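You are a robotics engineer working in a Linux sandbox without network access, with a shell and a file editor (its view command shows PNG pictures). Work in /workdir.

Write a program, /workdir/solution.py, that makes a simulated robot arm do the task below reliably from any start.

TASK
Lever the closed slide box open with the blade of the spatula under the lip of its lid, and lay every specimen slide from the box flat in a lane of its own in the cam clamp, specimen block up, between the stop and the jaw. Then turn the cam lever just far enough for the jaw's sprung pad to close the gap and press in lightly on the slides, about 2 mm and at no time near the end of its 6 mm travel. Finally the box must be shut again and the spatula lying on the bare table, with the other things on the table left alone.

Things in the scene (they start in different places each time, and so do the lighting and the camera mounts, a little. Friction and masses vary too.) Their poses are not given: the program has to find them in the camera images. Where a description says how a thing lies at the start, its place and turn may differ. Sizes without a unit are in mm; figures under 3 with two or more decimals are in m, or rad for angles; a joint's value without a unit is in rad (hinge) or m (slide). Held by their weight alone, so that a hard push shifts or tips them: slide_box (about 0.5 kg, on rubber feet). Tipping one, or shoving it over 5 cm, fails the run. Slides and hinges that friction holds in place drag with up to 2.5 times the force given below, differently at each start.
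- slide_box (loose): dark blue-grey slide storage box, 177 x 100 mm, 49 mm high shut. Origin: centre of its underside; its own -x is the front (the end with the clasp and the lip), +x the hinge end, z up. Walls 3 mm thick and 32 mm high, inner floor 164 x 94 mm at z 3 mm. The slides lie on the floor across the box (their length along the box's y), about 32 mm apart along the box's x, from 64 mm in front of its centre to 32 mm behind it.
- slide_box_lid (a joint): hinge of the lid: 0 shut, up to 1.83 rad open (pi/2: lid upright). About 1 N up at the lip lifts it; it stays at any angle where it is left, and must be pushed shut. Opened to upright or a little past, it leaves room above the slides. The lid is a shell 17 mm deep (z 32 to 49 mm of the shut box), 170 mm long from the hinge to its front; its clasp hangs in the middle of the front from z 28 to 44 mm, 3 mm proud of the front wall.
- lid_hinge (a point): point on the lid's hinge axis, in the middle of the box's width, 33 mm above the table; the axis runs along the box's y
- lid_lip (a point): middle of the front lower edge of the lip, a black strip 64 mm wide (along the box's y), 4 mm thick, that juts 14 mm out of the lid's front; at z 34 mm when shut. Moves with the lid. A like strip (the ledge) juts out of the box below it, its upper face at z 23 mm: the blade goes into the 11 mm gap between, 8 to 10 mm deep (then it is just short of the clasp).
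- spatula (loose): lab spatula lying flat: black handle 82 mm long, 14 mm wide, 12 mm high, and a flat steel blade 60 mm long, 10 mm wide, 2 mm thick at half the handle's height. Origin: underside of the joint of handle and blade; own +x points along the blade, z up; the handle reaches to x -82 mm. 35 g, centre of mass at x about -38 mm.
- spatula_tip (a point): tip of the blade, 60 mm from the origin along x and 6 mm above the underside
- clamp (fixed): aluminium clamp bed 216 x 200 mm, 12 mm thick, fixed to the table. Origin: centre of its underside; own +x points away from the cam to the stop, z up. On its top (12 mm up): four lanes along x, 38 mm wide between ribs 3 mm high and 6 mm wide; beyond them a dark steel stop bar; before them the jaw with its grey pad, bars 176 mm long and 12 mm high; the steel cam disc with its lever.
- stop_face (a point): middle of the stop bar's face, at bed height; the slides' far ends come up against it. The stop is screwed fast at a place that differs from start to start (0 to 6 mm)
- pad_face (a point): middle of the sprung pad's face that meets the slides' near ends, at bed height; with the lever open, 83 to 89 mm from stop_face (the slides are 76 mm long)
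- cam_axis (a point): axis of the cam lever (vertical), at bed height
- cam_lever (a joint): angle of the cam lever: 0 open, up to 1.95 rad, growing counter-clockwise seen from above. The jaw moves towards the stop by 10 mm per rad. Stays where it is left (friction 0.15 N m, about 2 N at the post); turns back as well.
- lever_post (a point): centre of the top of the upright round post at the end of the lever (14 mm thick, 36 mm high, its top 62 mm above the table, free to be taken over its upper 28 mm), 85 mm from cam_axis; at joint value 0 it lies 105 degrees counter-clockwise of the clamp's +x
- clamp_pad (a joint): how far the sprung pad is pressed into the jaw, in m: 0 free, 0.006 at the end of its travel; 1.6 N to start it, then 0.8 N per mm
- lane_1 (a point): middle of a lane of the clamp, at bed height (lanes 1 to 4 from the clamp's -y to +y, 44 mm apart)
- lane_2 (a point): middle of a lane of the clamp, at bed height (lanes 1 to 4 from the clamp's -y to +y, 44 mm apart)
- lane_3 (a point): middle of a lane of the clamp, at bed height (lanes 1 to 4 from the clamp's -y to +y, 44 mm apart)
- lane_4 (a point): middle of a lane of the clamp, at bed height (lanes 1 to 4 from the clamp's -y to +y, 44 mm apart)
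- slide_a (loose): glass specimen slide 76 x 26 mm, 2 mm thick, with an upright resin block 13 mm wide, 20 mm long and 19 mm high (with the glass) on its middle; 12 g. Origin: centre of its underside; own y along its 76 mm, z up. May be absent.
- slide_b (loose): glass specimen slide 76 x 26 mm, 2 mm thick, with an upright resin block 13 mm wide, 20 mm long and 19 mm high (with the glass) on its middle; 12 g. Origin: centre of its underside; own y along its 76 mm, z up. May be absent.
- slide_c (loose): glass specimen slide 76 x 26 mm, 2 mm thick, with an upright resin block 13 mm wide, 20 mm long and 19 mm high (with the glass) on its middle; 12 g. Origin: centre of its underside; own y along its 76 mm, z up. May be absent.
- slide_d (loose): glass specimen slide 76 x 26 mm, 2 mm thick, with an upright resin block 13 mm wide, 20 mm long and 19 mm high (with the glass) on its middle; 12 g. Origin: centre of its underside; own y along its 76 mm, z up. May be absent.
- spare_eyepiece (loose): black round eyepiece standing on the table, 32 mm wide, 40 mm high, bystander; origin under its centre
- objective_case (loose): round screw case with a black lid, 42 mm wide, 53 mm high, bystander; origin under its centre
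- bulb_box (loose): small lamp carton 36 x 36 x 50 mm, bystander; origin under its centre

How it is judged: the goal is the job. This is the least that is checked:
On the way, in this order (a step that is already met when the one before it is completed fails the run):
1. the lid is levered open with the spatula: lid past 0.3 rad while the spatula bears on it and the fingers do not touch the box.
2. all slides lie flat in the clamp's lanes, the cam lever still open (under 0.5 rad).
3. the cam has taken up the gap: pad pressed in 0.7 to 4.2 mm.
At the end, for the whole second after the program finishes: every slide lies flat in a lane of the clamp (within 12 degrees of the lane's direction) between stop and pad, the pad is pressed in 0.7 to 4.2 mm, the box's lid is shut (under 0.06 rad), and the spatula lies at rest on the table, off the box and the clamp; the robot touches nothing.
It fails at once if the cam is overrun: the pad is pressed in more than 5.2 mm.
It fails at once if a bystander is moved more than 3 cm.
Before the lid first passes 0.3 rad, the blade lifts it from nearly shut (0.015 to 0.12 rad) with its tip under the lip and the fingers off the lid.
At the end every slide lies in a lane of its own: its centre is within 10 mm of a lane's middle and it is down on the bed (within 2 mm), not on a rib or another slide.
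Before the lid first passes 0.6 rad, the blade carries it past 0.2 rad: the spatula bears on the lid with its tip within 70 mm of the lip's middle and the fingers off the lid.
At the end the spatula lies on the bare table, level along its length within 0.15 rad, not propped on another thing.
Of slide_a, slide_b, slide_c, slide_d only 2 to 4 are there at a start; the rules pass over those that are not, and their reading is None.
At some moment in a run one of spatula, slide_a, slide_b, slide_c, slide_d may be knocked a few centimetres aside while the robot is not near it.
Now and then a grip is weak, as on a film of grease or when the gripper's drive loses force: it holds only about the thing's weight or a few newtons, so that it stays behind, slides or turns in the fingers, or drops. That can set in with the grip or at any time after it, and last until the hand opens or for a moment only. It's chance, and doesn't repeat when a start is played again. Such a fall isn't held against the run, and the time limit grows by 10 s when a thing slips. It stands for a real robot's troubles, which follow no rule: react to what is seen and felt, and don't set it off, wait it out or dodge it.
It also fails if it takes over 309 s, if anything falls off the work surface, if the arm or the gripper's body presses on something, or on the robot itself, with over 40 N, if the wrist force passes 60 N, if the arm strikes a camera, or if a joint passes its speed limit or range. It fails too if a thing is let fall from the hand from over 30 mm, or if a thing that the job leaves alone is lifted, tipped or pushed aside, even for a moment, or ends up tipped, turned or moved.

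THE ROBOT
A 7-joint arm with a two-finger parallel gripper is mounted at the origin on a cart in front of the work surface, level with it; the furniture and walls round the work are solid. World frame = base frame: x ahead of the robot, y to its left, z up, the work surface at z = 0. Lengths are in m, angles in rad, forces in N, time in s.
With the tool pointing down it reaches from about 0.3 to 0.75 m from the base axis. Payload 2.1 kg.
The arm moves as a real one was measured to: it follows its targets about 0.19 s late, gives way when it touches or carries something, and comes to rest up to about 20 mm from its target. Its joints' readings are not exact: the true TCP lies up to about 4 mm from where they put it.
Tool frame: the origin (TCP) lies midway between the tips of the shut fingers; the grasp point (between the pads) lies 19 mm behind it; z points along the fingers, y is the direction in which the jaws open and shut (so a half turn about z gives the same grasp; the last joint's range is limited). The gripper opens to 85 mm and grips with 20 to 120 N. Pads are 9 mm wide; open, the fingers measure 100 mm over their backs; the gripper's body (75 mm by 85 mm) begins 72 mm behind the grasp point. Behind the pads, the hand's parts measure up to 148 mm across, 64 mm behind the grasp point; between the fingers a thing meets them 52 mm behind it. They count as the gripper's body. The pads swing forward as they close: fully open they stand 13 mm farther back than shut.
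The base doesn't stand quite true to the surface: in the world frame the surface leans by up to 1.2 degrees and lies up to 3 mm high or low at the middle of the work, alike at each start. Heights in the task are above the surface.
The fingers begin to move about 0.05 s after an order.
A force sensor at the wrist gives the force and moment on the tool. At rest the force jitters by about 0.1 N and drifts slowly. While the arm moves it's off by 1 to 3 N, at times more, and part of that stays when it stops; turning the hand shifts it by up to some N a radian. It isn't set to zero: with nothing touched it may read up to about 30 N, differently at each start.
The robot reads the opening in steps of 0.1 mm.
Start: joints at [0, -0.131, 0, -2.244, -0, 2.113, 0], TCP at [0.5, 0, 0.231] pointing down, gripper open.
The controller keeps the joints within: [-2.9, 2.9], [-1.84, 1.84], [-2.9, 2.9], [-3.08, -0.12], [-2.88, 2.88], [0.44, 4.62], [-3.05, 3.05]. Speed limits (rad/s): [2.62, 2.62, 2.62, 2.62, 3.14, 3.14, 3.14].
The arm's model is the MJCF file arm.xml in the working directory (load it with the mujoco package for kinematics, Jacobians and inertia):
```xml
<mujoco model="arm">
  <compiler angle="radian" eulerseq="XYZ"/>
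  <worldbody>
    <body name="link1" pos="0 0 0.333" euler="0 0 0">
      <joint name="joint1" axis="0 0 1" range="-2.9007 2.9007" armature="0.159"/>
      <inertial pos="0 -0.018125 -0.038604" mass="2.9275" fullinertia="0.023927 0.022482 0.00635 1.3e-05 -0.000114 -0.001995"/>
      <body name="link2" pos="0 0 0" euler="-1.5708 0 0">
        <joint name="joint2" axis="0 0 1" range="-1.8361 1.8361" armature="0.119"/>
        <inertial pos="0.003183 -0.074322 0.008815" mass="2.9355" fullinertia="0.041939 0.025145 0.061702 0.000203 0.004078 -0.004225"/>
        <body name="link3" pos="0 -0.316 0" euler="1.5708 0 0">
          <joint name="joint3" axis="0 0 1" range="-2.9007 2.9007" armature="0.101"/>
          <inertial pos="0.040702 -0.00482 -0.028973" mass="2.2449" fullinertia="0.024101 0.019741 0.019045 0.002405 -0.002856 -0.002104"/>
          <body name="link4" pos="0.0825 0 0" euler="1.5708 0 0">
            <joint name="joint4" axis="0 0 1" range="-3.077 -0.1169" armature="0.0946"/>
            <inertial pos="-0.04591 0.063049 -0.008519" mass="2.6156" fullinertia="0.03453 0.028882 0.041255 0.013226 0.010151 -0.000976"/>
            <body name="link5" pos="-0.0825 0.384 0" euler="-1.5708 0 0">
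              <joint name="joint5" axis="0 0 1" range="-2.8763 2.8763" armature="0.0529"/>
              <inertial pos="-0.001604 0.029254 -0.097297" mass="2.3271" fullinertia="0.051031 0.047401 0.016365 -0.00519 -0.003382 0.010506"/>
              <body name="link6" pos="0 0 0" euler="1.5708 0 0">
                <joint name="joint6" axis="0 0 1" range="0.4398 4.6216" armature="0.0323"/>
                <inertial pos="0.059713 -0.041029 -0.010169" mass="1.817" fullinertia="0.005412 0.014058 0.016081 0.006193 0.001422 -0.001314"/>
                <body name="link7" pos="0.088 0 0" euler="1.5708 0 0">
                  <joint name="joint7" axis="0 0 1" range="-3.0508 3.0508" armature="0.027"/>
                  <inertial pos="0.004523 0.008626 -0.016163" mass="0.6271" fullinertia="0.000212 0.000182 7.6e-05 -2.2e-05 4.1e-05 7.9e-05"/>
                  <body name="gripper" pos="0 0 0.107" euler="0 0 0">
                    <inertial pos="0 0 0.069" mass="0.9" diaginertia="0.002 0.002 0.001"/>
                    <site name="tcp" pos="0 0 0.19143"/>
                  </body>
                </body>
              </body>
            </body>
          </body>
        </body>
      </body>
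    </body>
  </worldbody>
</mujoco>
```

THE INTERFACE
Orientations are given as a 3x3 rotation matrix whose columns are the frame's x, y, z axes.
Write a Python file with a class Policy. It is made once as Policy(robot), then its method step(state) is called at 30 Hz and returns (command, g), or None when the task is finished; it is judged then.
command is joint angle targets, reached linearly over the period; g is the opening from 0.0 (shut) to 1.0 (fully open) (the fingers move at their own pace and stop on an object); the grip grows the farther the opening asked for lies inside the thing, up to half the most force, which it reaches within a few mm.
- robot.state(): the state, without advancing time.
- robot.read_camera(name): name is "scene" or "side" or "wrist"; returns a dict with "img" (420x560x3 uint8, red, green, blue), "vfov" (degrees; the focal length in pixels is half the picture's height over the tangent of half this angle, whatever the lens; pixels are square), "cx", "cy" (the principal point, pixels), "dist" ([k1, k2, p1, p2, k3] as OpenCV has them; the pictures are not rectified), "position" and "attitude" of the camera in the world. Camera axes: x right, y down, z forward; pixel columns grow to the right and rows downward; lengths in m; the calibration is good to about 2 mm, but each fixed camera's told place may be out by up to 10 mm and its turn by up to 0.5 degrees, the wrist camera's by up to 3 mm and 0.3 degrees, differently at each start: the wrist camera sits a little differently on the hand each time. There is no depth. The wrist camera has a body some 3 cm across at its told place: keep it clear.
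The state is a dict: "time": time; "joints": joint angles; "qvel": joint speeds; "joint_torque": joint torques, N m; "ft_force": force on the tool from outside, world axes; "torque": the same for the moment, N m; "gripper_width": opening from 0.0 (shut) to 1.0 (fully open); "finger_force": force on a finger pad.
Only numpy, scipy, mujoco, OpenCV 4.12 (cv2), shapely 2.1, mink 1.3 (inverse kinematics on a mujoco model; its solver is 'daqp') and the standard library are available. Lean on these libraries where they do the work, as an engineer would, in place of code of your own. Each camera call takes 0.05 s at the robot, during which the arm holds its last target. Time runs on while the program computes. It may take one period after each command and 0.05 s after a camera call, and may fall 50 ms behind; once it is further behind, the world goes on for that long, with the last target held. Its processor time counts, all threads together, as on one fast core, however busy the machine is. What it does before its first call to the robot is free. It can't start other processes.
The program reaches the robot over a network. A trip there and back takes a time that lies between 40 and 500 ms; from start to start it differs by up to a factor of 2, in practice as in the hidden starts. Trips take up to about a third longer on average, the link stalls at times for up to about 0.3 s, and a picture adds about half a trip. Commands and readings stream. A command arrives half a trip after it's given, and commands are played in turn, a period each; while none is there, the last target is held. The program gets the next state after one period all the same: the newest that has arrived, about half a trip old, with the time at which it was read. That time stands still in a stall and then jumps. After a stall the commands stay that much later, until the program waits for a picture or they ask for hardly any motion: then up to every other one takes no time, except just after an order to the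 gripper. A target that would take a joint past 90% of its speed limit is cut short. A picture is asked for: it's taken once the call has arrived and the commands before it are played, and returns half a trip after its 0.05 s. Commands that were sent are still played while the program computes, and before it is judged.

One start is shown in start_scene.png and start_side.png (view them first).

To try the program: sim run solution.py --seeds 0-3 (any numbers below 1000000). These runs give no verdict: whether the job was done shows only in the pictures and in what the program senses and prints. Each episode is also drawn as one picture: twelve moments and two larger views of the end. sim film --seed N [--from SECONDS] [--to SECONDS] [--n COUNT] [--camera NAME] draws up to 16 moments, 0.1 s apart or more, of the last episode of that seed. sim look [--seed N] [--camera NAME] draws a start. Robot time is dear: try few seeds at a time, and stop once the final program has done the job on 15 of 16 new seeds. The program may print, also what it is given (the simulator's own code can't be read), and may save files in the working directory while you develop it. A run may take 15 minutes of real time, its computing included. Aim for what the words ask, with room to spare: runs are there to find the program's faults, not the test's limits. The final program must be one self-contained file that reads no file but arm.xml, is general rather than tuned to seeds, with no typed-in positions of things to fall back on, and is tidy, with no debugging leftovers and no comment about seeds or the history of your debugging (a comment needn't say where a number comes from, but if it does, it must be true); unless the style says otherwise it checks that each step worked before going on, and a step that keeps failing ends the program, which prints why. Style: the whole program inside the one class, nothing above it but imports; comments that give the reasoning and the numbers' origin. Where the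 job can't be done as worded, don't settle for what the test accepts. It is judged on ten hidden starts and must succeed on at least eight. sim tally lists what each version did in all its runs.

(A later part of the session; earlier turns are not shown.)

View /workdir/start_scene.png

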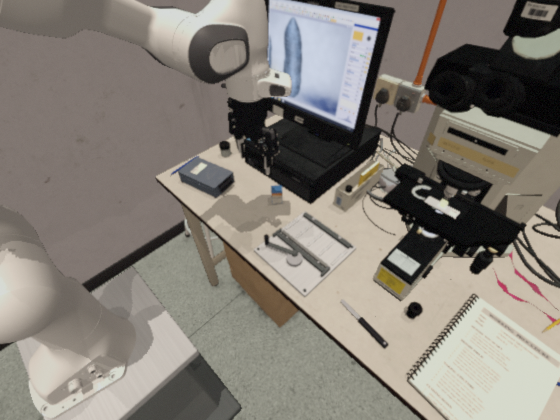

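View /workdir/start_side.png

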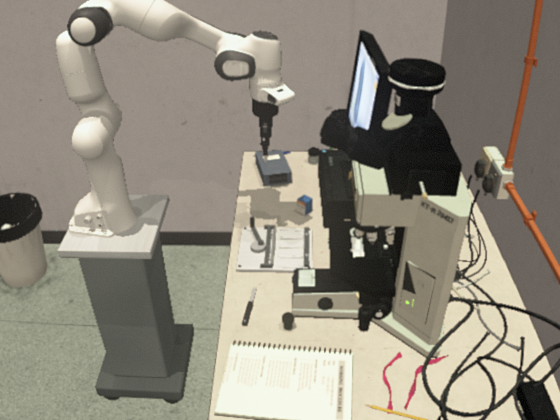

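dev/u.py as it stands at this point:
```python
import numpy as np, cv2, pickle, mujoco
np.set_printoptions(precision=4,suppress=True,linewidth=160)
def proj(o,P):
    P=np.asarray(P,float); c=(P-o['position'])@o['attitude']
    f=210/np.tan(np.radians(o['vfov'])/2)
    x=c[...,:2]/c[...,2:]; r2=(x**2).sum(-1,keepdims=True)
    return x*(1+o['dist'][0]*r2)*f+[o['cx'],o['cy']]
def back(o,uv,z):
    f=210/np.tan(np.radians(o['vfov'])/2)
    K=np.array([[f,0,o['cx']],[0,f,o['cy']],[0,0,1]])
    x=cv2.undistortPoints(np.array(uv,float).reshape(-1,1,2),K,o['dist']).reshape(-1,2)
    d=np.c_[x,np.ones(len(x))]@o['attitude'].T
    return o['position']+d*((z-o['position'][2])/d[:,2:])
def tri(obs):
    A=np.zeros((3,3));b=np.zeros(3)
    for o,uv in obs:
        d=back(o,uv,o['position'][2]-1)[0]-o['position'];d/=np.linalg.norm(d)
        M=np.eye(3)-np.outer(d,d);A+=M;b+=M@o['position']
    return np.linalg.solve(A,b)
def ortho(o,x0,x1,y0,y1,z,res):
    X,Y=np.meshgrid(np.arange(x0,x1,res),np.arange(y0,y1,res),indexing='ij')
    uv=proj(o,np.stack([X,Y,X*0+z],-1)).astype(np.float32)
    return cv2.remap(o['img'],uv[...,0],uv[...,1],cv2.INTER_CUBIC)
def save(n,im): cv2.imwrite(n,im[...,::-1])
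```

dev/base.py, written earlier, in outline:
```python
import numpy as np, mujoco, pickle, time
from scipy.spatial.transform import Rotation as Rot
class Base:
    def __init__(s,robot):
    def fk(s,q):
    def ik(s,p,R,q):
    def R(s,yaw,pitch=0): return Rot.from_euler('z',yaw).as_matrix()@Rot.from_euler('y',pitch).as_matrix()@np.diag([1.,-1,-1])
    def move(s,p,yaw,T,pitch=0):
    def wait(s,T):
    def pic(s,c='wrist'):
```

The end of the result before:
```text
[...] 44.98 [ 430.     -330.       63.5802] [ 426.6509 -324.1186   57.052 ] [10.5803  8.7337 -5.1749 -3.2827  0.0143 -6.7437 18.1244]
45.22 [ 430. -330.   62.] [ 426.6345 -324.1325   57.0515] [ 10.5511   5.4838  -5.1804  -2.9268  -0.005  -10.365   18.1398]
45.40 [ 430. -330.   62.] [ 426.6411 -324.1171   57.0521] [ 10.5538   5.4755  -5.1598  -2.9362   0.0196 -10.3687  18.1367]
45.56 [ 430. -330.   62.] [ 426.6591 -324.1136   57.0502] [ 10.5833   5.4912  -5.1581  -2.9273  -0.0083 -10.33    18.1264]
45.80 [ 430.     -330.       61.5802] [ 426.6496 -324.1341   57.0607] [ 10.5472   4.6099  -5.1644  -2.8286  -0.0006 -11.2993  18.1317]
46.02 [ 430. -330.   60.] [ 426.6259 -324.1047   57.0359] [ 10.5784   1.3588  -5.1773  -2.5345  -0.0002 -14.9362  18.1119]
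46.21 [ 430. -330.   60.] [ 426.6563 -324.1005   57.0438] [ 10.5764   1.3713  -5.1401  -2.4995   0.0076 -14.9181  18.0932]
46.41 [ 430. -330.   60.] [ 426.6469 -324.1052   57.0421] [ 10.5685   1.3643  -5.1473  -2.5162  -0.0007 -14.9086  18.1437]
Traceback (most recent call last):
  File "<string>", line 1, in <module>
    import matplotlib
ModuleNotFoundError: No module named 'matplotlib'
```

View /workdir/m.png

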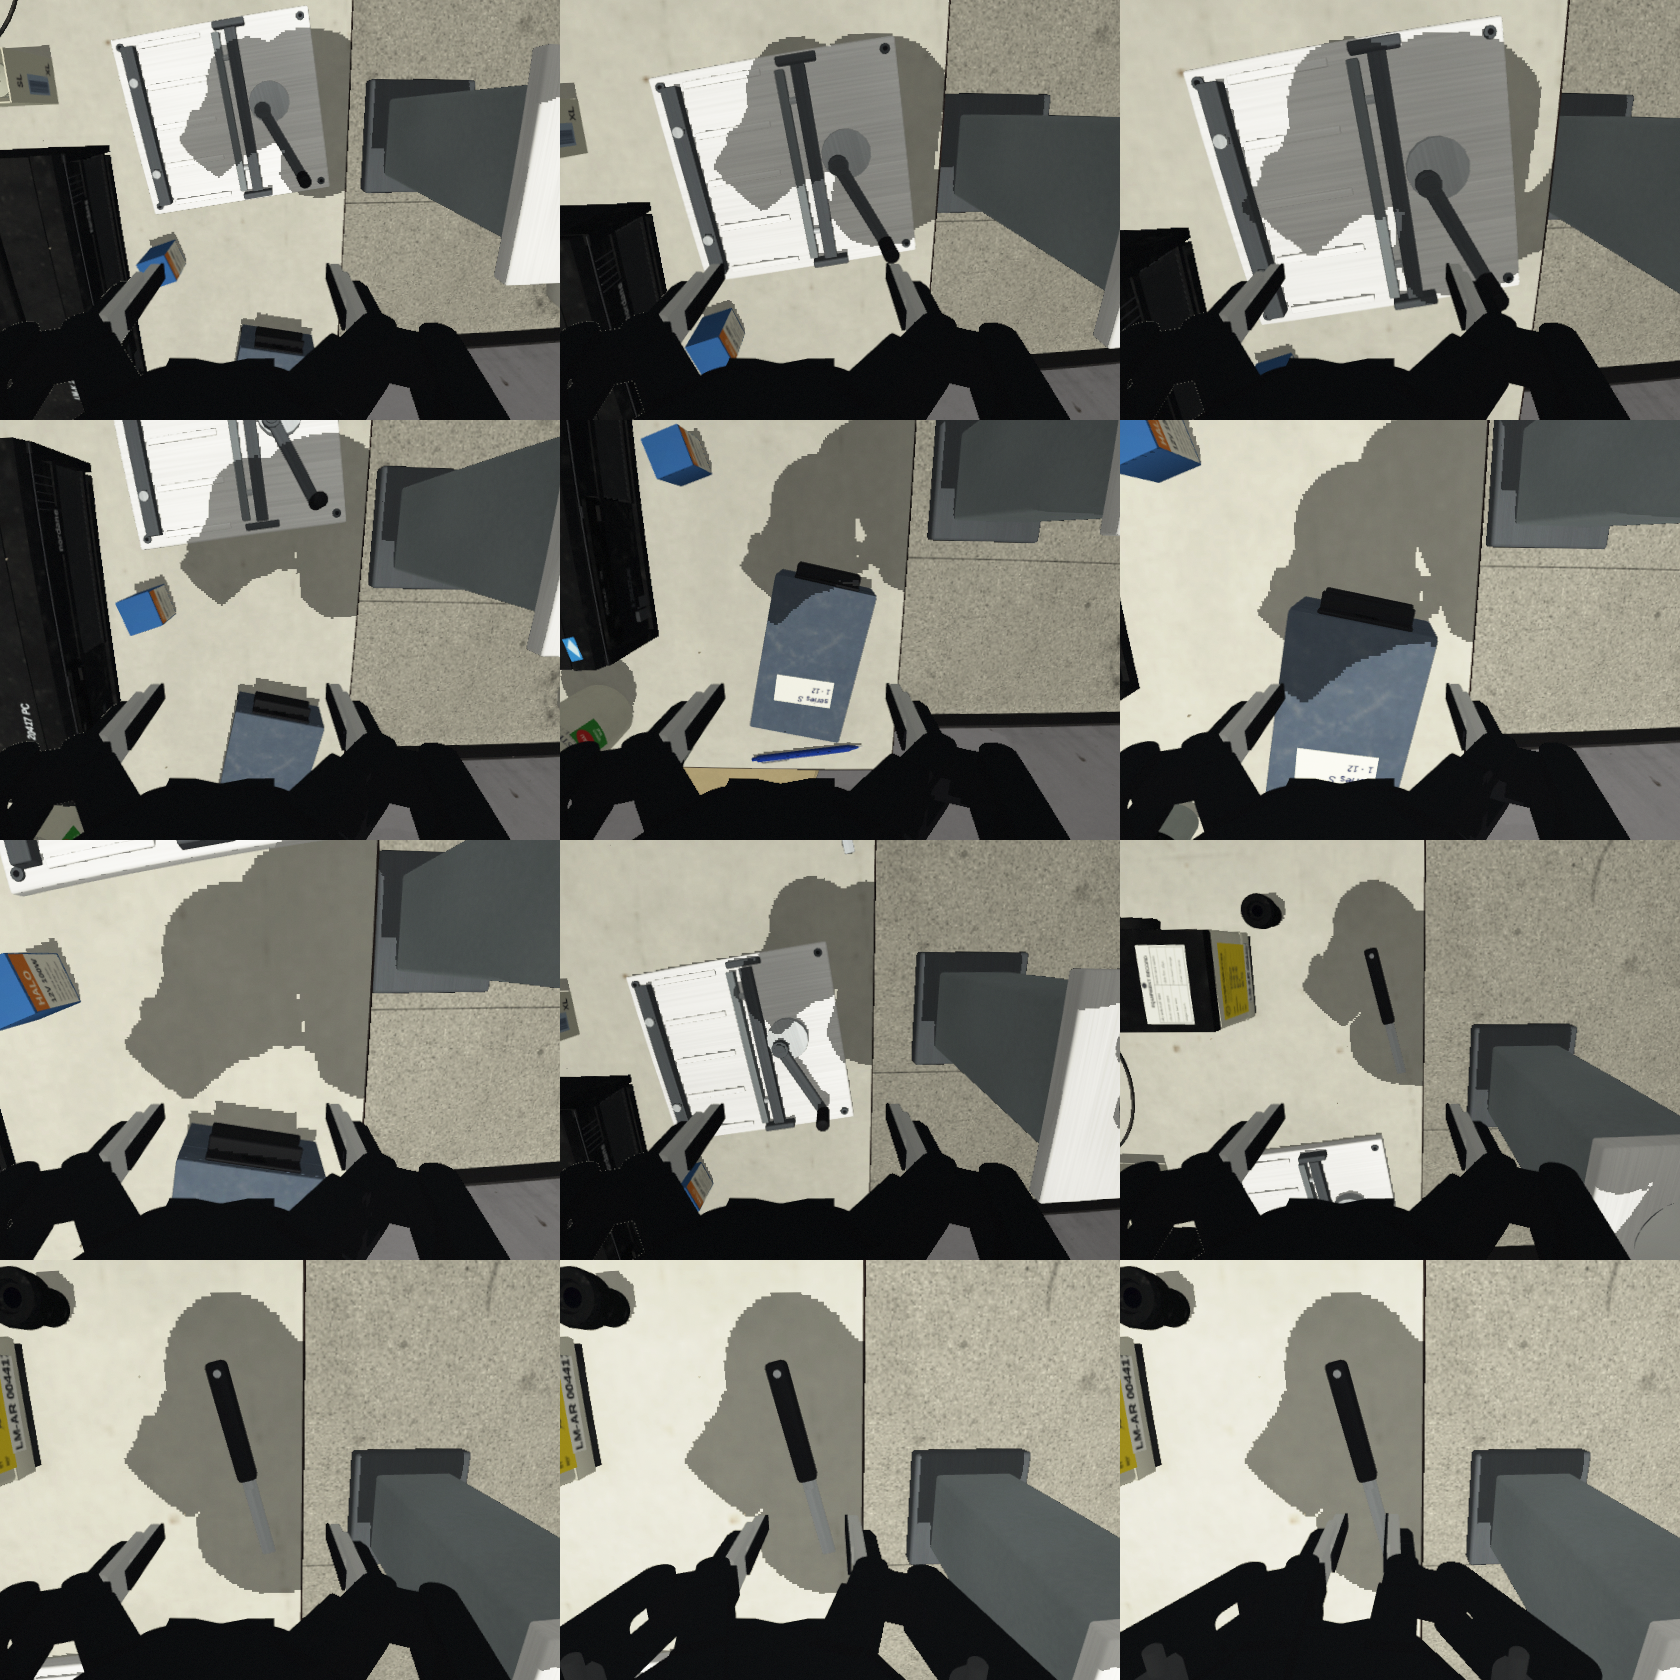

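```bash
cd /workdir; cat > dev/a2.py <<'E'
import sys;sys.path.insert(0,'dev')
from u import *; from base import *
from scipy.optimize import least_squares
b=Base(None)
log,pics=pickle.load(open('data/p1.pkl','rb'))
t=np.array([l[0]['time'] for l in log]);Q=np.array([l[0]['joints'] for l in log]);V=np.array([l[0]['qvel'] for l in log]);T=np.array([l[0]['joint_torque'] for l in log]);C=np.array([l[1] for l in log])
G=[];Js=[];Ms=[]
for q in Q:
    b.d.qpos[:]=q;b.d.qvel[:]=0;mujoco.mj_forward(b.m,b.d);G.append(b.d.qfrc_bias.copy());J=np.zeros((6,7));mujoco.mj_jacSite(b.m,b.d,J[:3],J[3:],0);Js.append(J)
G=np.array(G);Js=np.array(Js)
print(np.diff(t)[:80])
for i in range(0,200,4): print(i,'%.2f'%t[i],(C[i]-Q[i])*1e3,V[i].round(2),(T-G)[i].round(2))
for i in range(len(t)-432,len(t),24): print(i,'%.2f'%t[i+20],(C[i+20]-Q[i+20])*1e3,(T-G)[i+15:i+23].mean(0).round(2))
E
python dev/a2.py
```

```text
[0.2    0.0333 0.0334 0.     0.0666 0.05   0.025  0.025  0.0334 0.025  0.0583 0.025  0.0417 0.0166 0.0334 0.0333 0.0167 0.0416 0.0584 0.0166 0.0334 0.025  0.05   0.0416 0.0334 0.0083 0.05   0.0333
 0.0334 0.0333 0.0417 0.0083 0.05   0.025  0.0333 0.0417 0.0333 0.0334 0.0166 0.025  0.05   0.025  0.05   0.0084 0.0333 0.0667 0.0166 0.025  0.05   0.0334 0.025  0.0416 0.0334 0.0416 0.025  0.025
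 0.0417 0.0333 0.0334 0.025  0.025  0.0583 0.0333 0.025  0.0417 0.025  0.0333 0.0334 0.0333 0.0333 0.025  0.0417 0.0417 0.025  0.0333 0.0333 0.0417 0.0333 0.0167 0.025 ]
0 0.00 [ 0.016  -1.3812 -0.0243  6.1051 -0.0084  0.7612 -0.0858] [-0. -0. -0. -0.  0.  0.  0.] [ 0.   -1.05  0.03  1.02  0.    0.3   0.03]
4 0.27 [-0.0008 -1.3847 -0.0017  6.0922 -0.0101  0.7334 -7.9792] [-0.  0. -0.  0. -0. -0.  0.] [ 0.05 -1.04  0.02  1.01  0.    0.29  0.01]
8 0.43 [ -0.0035  -1.3631   0.0148   6.0456   0.0031   0.8133 -41.8137] [-0.  0. -0.  0.  0.  0. -0.] [ 0.03 -1.02  0.03  0.98 -0.01  0.36  0.  ]
12 0.57 [  -0.0159   -1.31      0.0021    5.9988   -0.0158    0.9431 -112.3277] [ 0.  0.  0.  0.  0.  0. -0.] [ 0.17 -1.    0.19  0.96 -0.06  0.33 -0.25]
16 0.70 [   0.0038   -1.2099    0.007     5.8555   -0.0047    1.1376 -215.7294] [-0.    0.    0.    0.    0.   -0.   -0.16] [ 0.33 -1.02  0.3   0.97 -0.13  0.3  -0.46]
20 0.83 [   0.0115   -1.1255    0.0136    5.6954   -0.0175    1.4124 -324.3517] [-0.    0.    0.   -0.   -0.    0.   -0.42] [ 0.33 -1.01  0.31  0.96 -0.16  0.29 -0.48]
24 0.98 [  -0.015    -0.9814   -0.0175    5.4741   -0.0031    1.7614 -415.6466] [ 0.    0.   -0.   -0.    0.    0.   -0.71] [ 0.33 -0.98  0.35  0.97 -0.15  0.32 -0.52]
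28 1.11 [  -0.0021   -0.8537   -0.0127    5.2911   -0.013     2.1413 -501.9474] [-0.    0.    0.    0.    0.    0.   -0.98] [ 0.32 -0.96  0.33  0.91 -0.17  0.32 -0.51]
32 1.23 [  -0.0173   -0.7256    0.0159    5.0315   -0.0111    2.4864 -570.6181] [-0.   -0.   -0.    0.    0.   -0.   -1.19] [ 0.34 -0.92  0.33  0.89 -0.16  0.31 -0.52]
36 1.38 [  -0.009    -0.5721   -0.0076    4.8124   -0.0134    2.8596 -562.7013] [ 0.    0.   -0.   -0.   -0.    0.   -1.37] [ 0.32 -0.88  0.3   0.87 -0.13  0.32 -0.49]
40 1.48 [  -0.0004   -0.4728    0.0097    4.7008    0.0005    3.1281 -572.8046] [ 0.    0.    0.   -0.    0.   -0.   -1.43] [ 0.28 -0.87  0.29  0.85 -0.12  0.32 -0.48]
44 1.62 [  -0.0045   -0.3566    0.0062    4.7113   -0.0336    3.4075 -511.6948] [-0.    0.   -0.   -0.    0.    0.   -1.41] [ 0.26 -0.9   0.26  0.87 -0.12  0.34 -0.41]
48 1.76 [   0.0138   -0.3039    0.015     4.7891   -0.0031    3.5617 -409.8535] [-0.   -0.    0.   -0.    0.    0.   -1.29] [ 0.25 -0.86  0.25  0.89 -0.12  0.35 -0.37]
52 1.91 [  -0.0124   -0.272    -0.0202    4.9336   -0.0263    3.6677 -284.6094] [-0.    0.    0.   -0.    0.    0.   -1.06] [ 0.2  -0.85  0.22  0.87 -0.1   0.34 -0.35]
56 2.03 [  -0.0059   -0.2671   -0.0135    5.0361   -0.0276    3.6934 -187.0972] [ 0.    0.    0.   -0.    0.   -0.   -0.81] [ 0.2  -0.83  0.22  0.87 -0.1   0.35 -0.3 ]
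60 2.17 [   0.0056   -0.2537    0.0164    5.1474   -0.0109    3.7218 -100.6189] [ 0.    0.    0.   -0.    0.   -0.   -0.52] [ 0.19 -0.86  0.21  0.86 -0.06  0.37 -0.3 ]
64 2.31 [  0.0016  -0.2373  -0.0194   5.1937  -0.0123   3.7081 -46.7919] [ 0.    0.    0.   -0.   -0.   -0.   -0.25] [ 0.19 -0.83  0.22  0.87 -0.1   0.37 -0.31]
68 2.44 [ -0.0174  -0.2265   0.0106   5.1994  -0.0105   3.6919 -25.5082] [-0.   -0.    0.    0.    0.   -0.   -0.09] [ 0.21 -0.84  0.23  0.86 -0.12  0.43 -0.33]
72 2.58 [  0.0067  -0.2408  -0.0079   5.2278  -0.0049   3.721  -18.4855] [ 0.    0.   -0.    0.   -0.    0.   -0.03] [ 0.22 -0.86  0.25  0.89 -0.11  0.38 -0.35]
76 2.71 [ -0.0051  -0.2392   0.0054   5.216    0.0225   3.7064 -16.263 ] [ 0.   -0.   -0.    0.    0.   -0.   -0.01] [ 0.24 -0.83  0.24  0.89 -0.14  0.38 -0.37]
80 2.83 [  0.0008  -0.2582  -0.0159   5.1982  -0.0047   3.7065 -15.5954] [ 0. -0. -0. -0. -0. -0. -0.] [ 0.23 -0.85  0.24  0.86 -0.13  0.37 -0.35]
84 2.98 [ -0.0093  -0.2441  -0.0144   5.2136   0.0103   3.7135 -15.2979] [ 0. -0. -0.  0.  0.  0. -0.] [ 0.25 -0.85  0.25  0.88 -0.11  0.39 -0.37]
88 3.09 [  0.0183  -0.248    0.0055   5.2027  -0.004    3.7221 -15.1921] [ 0. -0.  0. -0. -0. -0. -0.] [ 0.27 -0.84  0.25  0.86 -0.12  0.4  -0.35]
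92 3.24 [ -0.0023  -0.254   -0.001    5.2232  -0.0164   3.7031 -15.1871] [ 0.  0. -0.  0.  0. -0. -0.] [ 0.27 -0.86  0.27  0.88 -0.11  0.4  -0.38]
96 3.38 [ -0.0373  -0.2023  -0.0303   5.1933  -0.0094   3.7272 -15.2014] [ 0.  0.  0. -0. -0.  0. -0.] [ 0.26 -0.86  0.25  0.86 -0.1   0.39 -0.37]
100 3.75 [ -2.1556   2.8158   0.0142   3.9877   0.0006   8.0147 -17.31  ] [ 0. -0. -0. -0.  0.  0.  0.] [ 0.25 -0.83  0.23  0.9  -0.11  0.36 -0.35]
104 3.88 [-10.2999  14.6731  -0.0113  -0.4984  -0.0131  24.36   -25.4667] [ 0.  0. -0.  0.  0. -0. -0.] [ 0.2  -0.78  0.21  0.83 -0.11  0.39 -0.38]
108 4.01 [-24.9983  36.8065   0.0017  -7.0724  -0.021   53.891  -39.7454] [ 0.    0.01  0.   -0.01  0.   -0.   -0.01] [-0.34 -0.37 -0.17  0.6  -0.13  0.57 -0.37]
112 4.15 [-43.3122  64.3434  -0.0115 -12.2044  -0.0074  90.9628 -56.5473] [-0.02  0.05  0.   -0.02 -0.    0.05 -0.03] [-1.33  0.25 -0.93  0.29 -0.19  0.96 -0.39]
116 4.28 [-55.4109  88.1786   0.0079 -10.7374  -0.0203 113.7257 -67.7942] [-0.09  0.13  0.   -0.06 -0.    0.19 -0.09] [-1.5   0.75 -1.16  0.03 -0.21  0.88 -0.38]
120 4.42 [-55.4364  97.4288   0.0105  -3.2334  -0.0163 114.986  -68.2032] [-0.15  0.21 -0.   -0.06 -0.    0.27 -0.14] [-1.03  0.17 -0.85  0.43 -0.2   0.9  -0.39]
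124 4.54 [-47.3211  89.7917   0.0599   4.0927  -0.003  100.9599 -60.8174] [-0.15  0.26 -0.   -0.04  0.    0.29 -0.15] [-0.79 -0.33 -0.67  0.64 -0.18  0.94 -0.39]
128 4.68 [-31.0013  61.1303   0.185    8.5213  -0.0068  69.6145 -44.9713] [-0.14  0.27  0.   -0.01  0.    0.26 -0.13] [-0.44 -1.21 -0.37  0.96 -0.18  0.93 -0.35]
132 4.81 [-16.7723  31.4505   0.2364   8.8579  -0.0223  41.689  -30.9969] [-0.1   0.22 -0.    0.    0.    0.2  -0.1 ] [-0.16 -1.94 -0.17  1.47 -0.16  0.96 -0.36]
136 4.95 [ -6.9202   8.2674   0.2518   8.8568   0.0019  20.749  -21.0607] [-0.04  0.11  0.   -0.    0.    0.1  -0.04] [-0.1  -2.27 -0.02  1.94 -0.14  0.97 -0.36]
140 5.08 [ -4.3398   0.135    0.251    8.8471   0.0023  13.4739 -18.0226] [-0.    0.02  0.    0.    0.    0.02 -0.01] [-0.39 -1.76 -0.21  1.9  -0.15  0.96 -0.36]
144 5.20 [ -4.3133  -0.2565   0.2389   8.8377  -0.0065  12.3421 -17.7516] [ 0. -0.  0.  0.  0.  0. -0.] [-0.42 -1.49 -0.23  1.76 -0.16  0.96 -0.36]
148 5.35 [ -4.3028  -0.2583   0.2358   8.8454  -0.0164  11.932  -17.6395] [ 0. -0.  0.  0. -0.  0. -0.] [-0.4  -1.49 -0.2   1.77 -0.15  0.92 -0.37]
152 5.49 [ -4.3365  -0.2795   0.2452   8.8255   0.0156  11.8568 -17.6142] [ 0.  0.  0.  0. -0.  0. -0.] [-0.39 -1.48 -0.19  1.77 -0.18  0.92 -0.34]
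156 5.62 [ -4.3001  -0.2643   0.2233   8.8599  -0.0193  11.8366 -17.6337] [-0. -0.  0.  0. -0.  0. -0.] [-0.41 -1.49 -0.21  1.74 -0.17  0.93 -0.36]
160 5.74 [ -4.3151  -0.2508   0.2556   8.8504  -0.0058  11.819  -17.6219] [ 0.  0. -0.  0.  0. -0. -0.] [-0.39 -1.49 -0.24  1.74 -0.15  0.94 -0.39]
164 5.88 [ -4.3308  -0.2485   0.2449   8.8476  -0.013   11.819  -17.6001] [-0.  0. -0.  0. -0.  0. -0.] [-0.41 -1.51 -0.23  1.76 -0.13  0.93 -0.35]
168 6.02 [ -4.3     -0.2059   0.2559   8.8556  -0.0298  11.8717 -17.5969] [ 0. -0. -0. -0.  0. -0. -0.] [-0.41 -1.48 -0.22  1.76 -0.16  0.95 -0.36]
172 6.42 [ -4.1798   5.6025   0.2614   9.0314  -0.0119  17.4955 -17.4737] [-0.  0. -0. -0.  0.  0. -0.] [-0.41 -1.48 -0.24  1.74 -0.14  0.93 -0.37]
176 6.54 [ -3.7574  26.9243   0.2306  10.1677  -0.0274  37.706  -17.0298] [ 0.  0. -0.  0.  0. -0. -0.] [-0.41 -1.46 -0.23  1.76 -0.16  0.95 -0.36]
180 6.69 [ -2.9622  63.4118   0.2484  13.5603  -0.023   70.0286 -16.2579] [ 0.    0.    0.    0.    0.    0.02 -0.  ] [-0.42 -0.44 -0.21  1.2  -0.15  0.94 -0.38]
184 6.82 [ -2.0816 103.2898   0.2458  19.9362  -0.0092 100.6109 -15.3887] [ 0.    0.07 -0.   -0.   -0.    0.1   0.  ] [-0.33  0.91 -0.13  0.33 -0.17  0.91 -0.38]
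188 6.95 [ -1.3606 124.3187   0.2237  27.482   -0.0049 110.8045 -14.6387] [-0.    0.2   0.   -0.    0.    0.21  0.  ] [-0.17  1.23 -0.07  0.1  -0.16  0.89 -0.36]
192 7.10 [ -0.8875 108.9349   0.2323  32.9118  -0.0109  89.2567 -14.1807] [-0.    0.31  0.    0.   -0.    0.3   0.  ] [-0.02  0.19  0.05  0.96 -0.14  0.93 -0.35]
196 7.23 [ -0.8013  73.8064   0.2221  34.5234  -0.015   54.9278 -14.0645] [ 0.    0.3  -0.   -0.    0.    0.28 -0.  ] [ 0.02 -1.35  0.12  2.37 -0.17  0.96 -0.33]
855 32.88 [-10.9291   0.0281   8.5061   4.8124  -0.0166  15.8216 -15.8777] [-0.63 -1.21  0.23  1.3  -0.14  0.95 -0.35]
879 33.66 [ -8.6964   3.7531   8.4941  10.6031  -0.0073  13.4247 -13.6545] [-0.28 -1.14  0.51  1.67 -0.15  0.95 -0.32]
903 34.39 [ -6.4811   7.5199   7.2428  16.4134  -0.028   11.0135 -11.4522] [-0.12 -1.07  0.53  2.03 -0.12  0.96 -0.28]
927 35.27 [ -8.6947   3.7474   7.256   10.6172  -0.0214  13.0417 -13.652 ] [-0.44 -1.12  0.27  1.66 -0.14  0.94 -0.31]
951 36.08 [-10.9129   0.0281   7.2177   4.8314  -0.0219  15.0776 -15.8843] [-0.81 -1.18  0.01  1.28 -0.13  0.91 -0.33]
975 36.85 [-12.2328  -3.7143   7.2257  -0.9312  -0.0246  17.0863 -18.1228] [-0.98 -1.22 -0.13  0.89 -0.15  0.89 -0.37]
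999 37.67 [ -9.3054  -6.5688   7.2206  -5.3282  -0.0122  18.6267 -15.1875] [-0.53 -1.28  0.21  0.6  -0.14  0.89 -0.34]
1023 38.46 [ -6.3626  -9.3967   7.2378  -8.4017  -0.031   20.1658 -12.2501] [-0.08 -1.48  0.56  0.52 -0.15  0.92 -0.3 ]
1047 39.27 [ -3.4068 -12.2535   5.1647 -10.5026  -0.0116  20.4876  -9.3034] [ 0.1  -1.72  0.51  0.53 -0.12  0.95 -0.24]
1071 40.07 [ -6.3854  -9.4259   5.1496  -6.168   -0.0181  18.6056 -12.2612] [-0.35 -1.65  0.18  0.79 -0.12  0.95 -0.28]
1095 40.88 [ -9.3248  -6.5696   5.1445  -1.7974  -0.0301  16.7538 -15.1969] [-0.8  -1.59 -0.17  1.05 -0.12  0.95 -0.31]
1119 41.67 [-10.5628  -3.7205   5.1337   2.6117  -0.0194  14.9163 -18.1184] [-0.96 -1.54 -0.27  1.33 -0.15  0.94 -0.37]
1143 42.48 [-10.5537  -7.8533   5.1669   3.0435  -0.0371  10.3701 -18.1323] [-0.97 -2.1  -0.28  1.65 -0.14  0.9  -0.35]
1167 43.26 [-10.5635 -11.9522   5.1458   3.4822  -0.0184   5.8217 -18.1319] [-0.98 -2.63 -0.29  1.96 -0.14  0.86 -0.36]
1191 44.08 [-10.5825 -13.6848   5.1408   3.8557  -0.0129   1.2271 -18.1146] [-0.97 -2.77 -0.28  2.01 -0.13  0.72 -0.37]
1215 44.87 [-10.581   -9.6093   5.147    3.3714  -0.0174   5.8042 -18.1201] [-0.98 -2.25 -0.28  1.7  -0.13  0.77 -0.36]
1239 45.67 [-10.5885  -5.4979   5.1661   2.9144  -0.0057  10.3615 -18.1169] [-0.97 -1.7  -0.28  1.37 -0.13  0.81 -0.36]
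1263 46.48 [-10.5641  -1.3481   5.1405   2.4991  -0.0081  14.9082 -18.1367] [-0.97 -1.14 -0.29  1.06 -0.13  0.85 -0.36]
```

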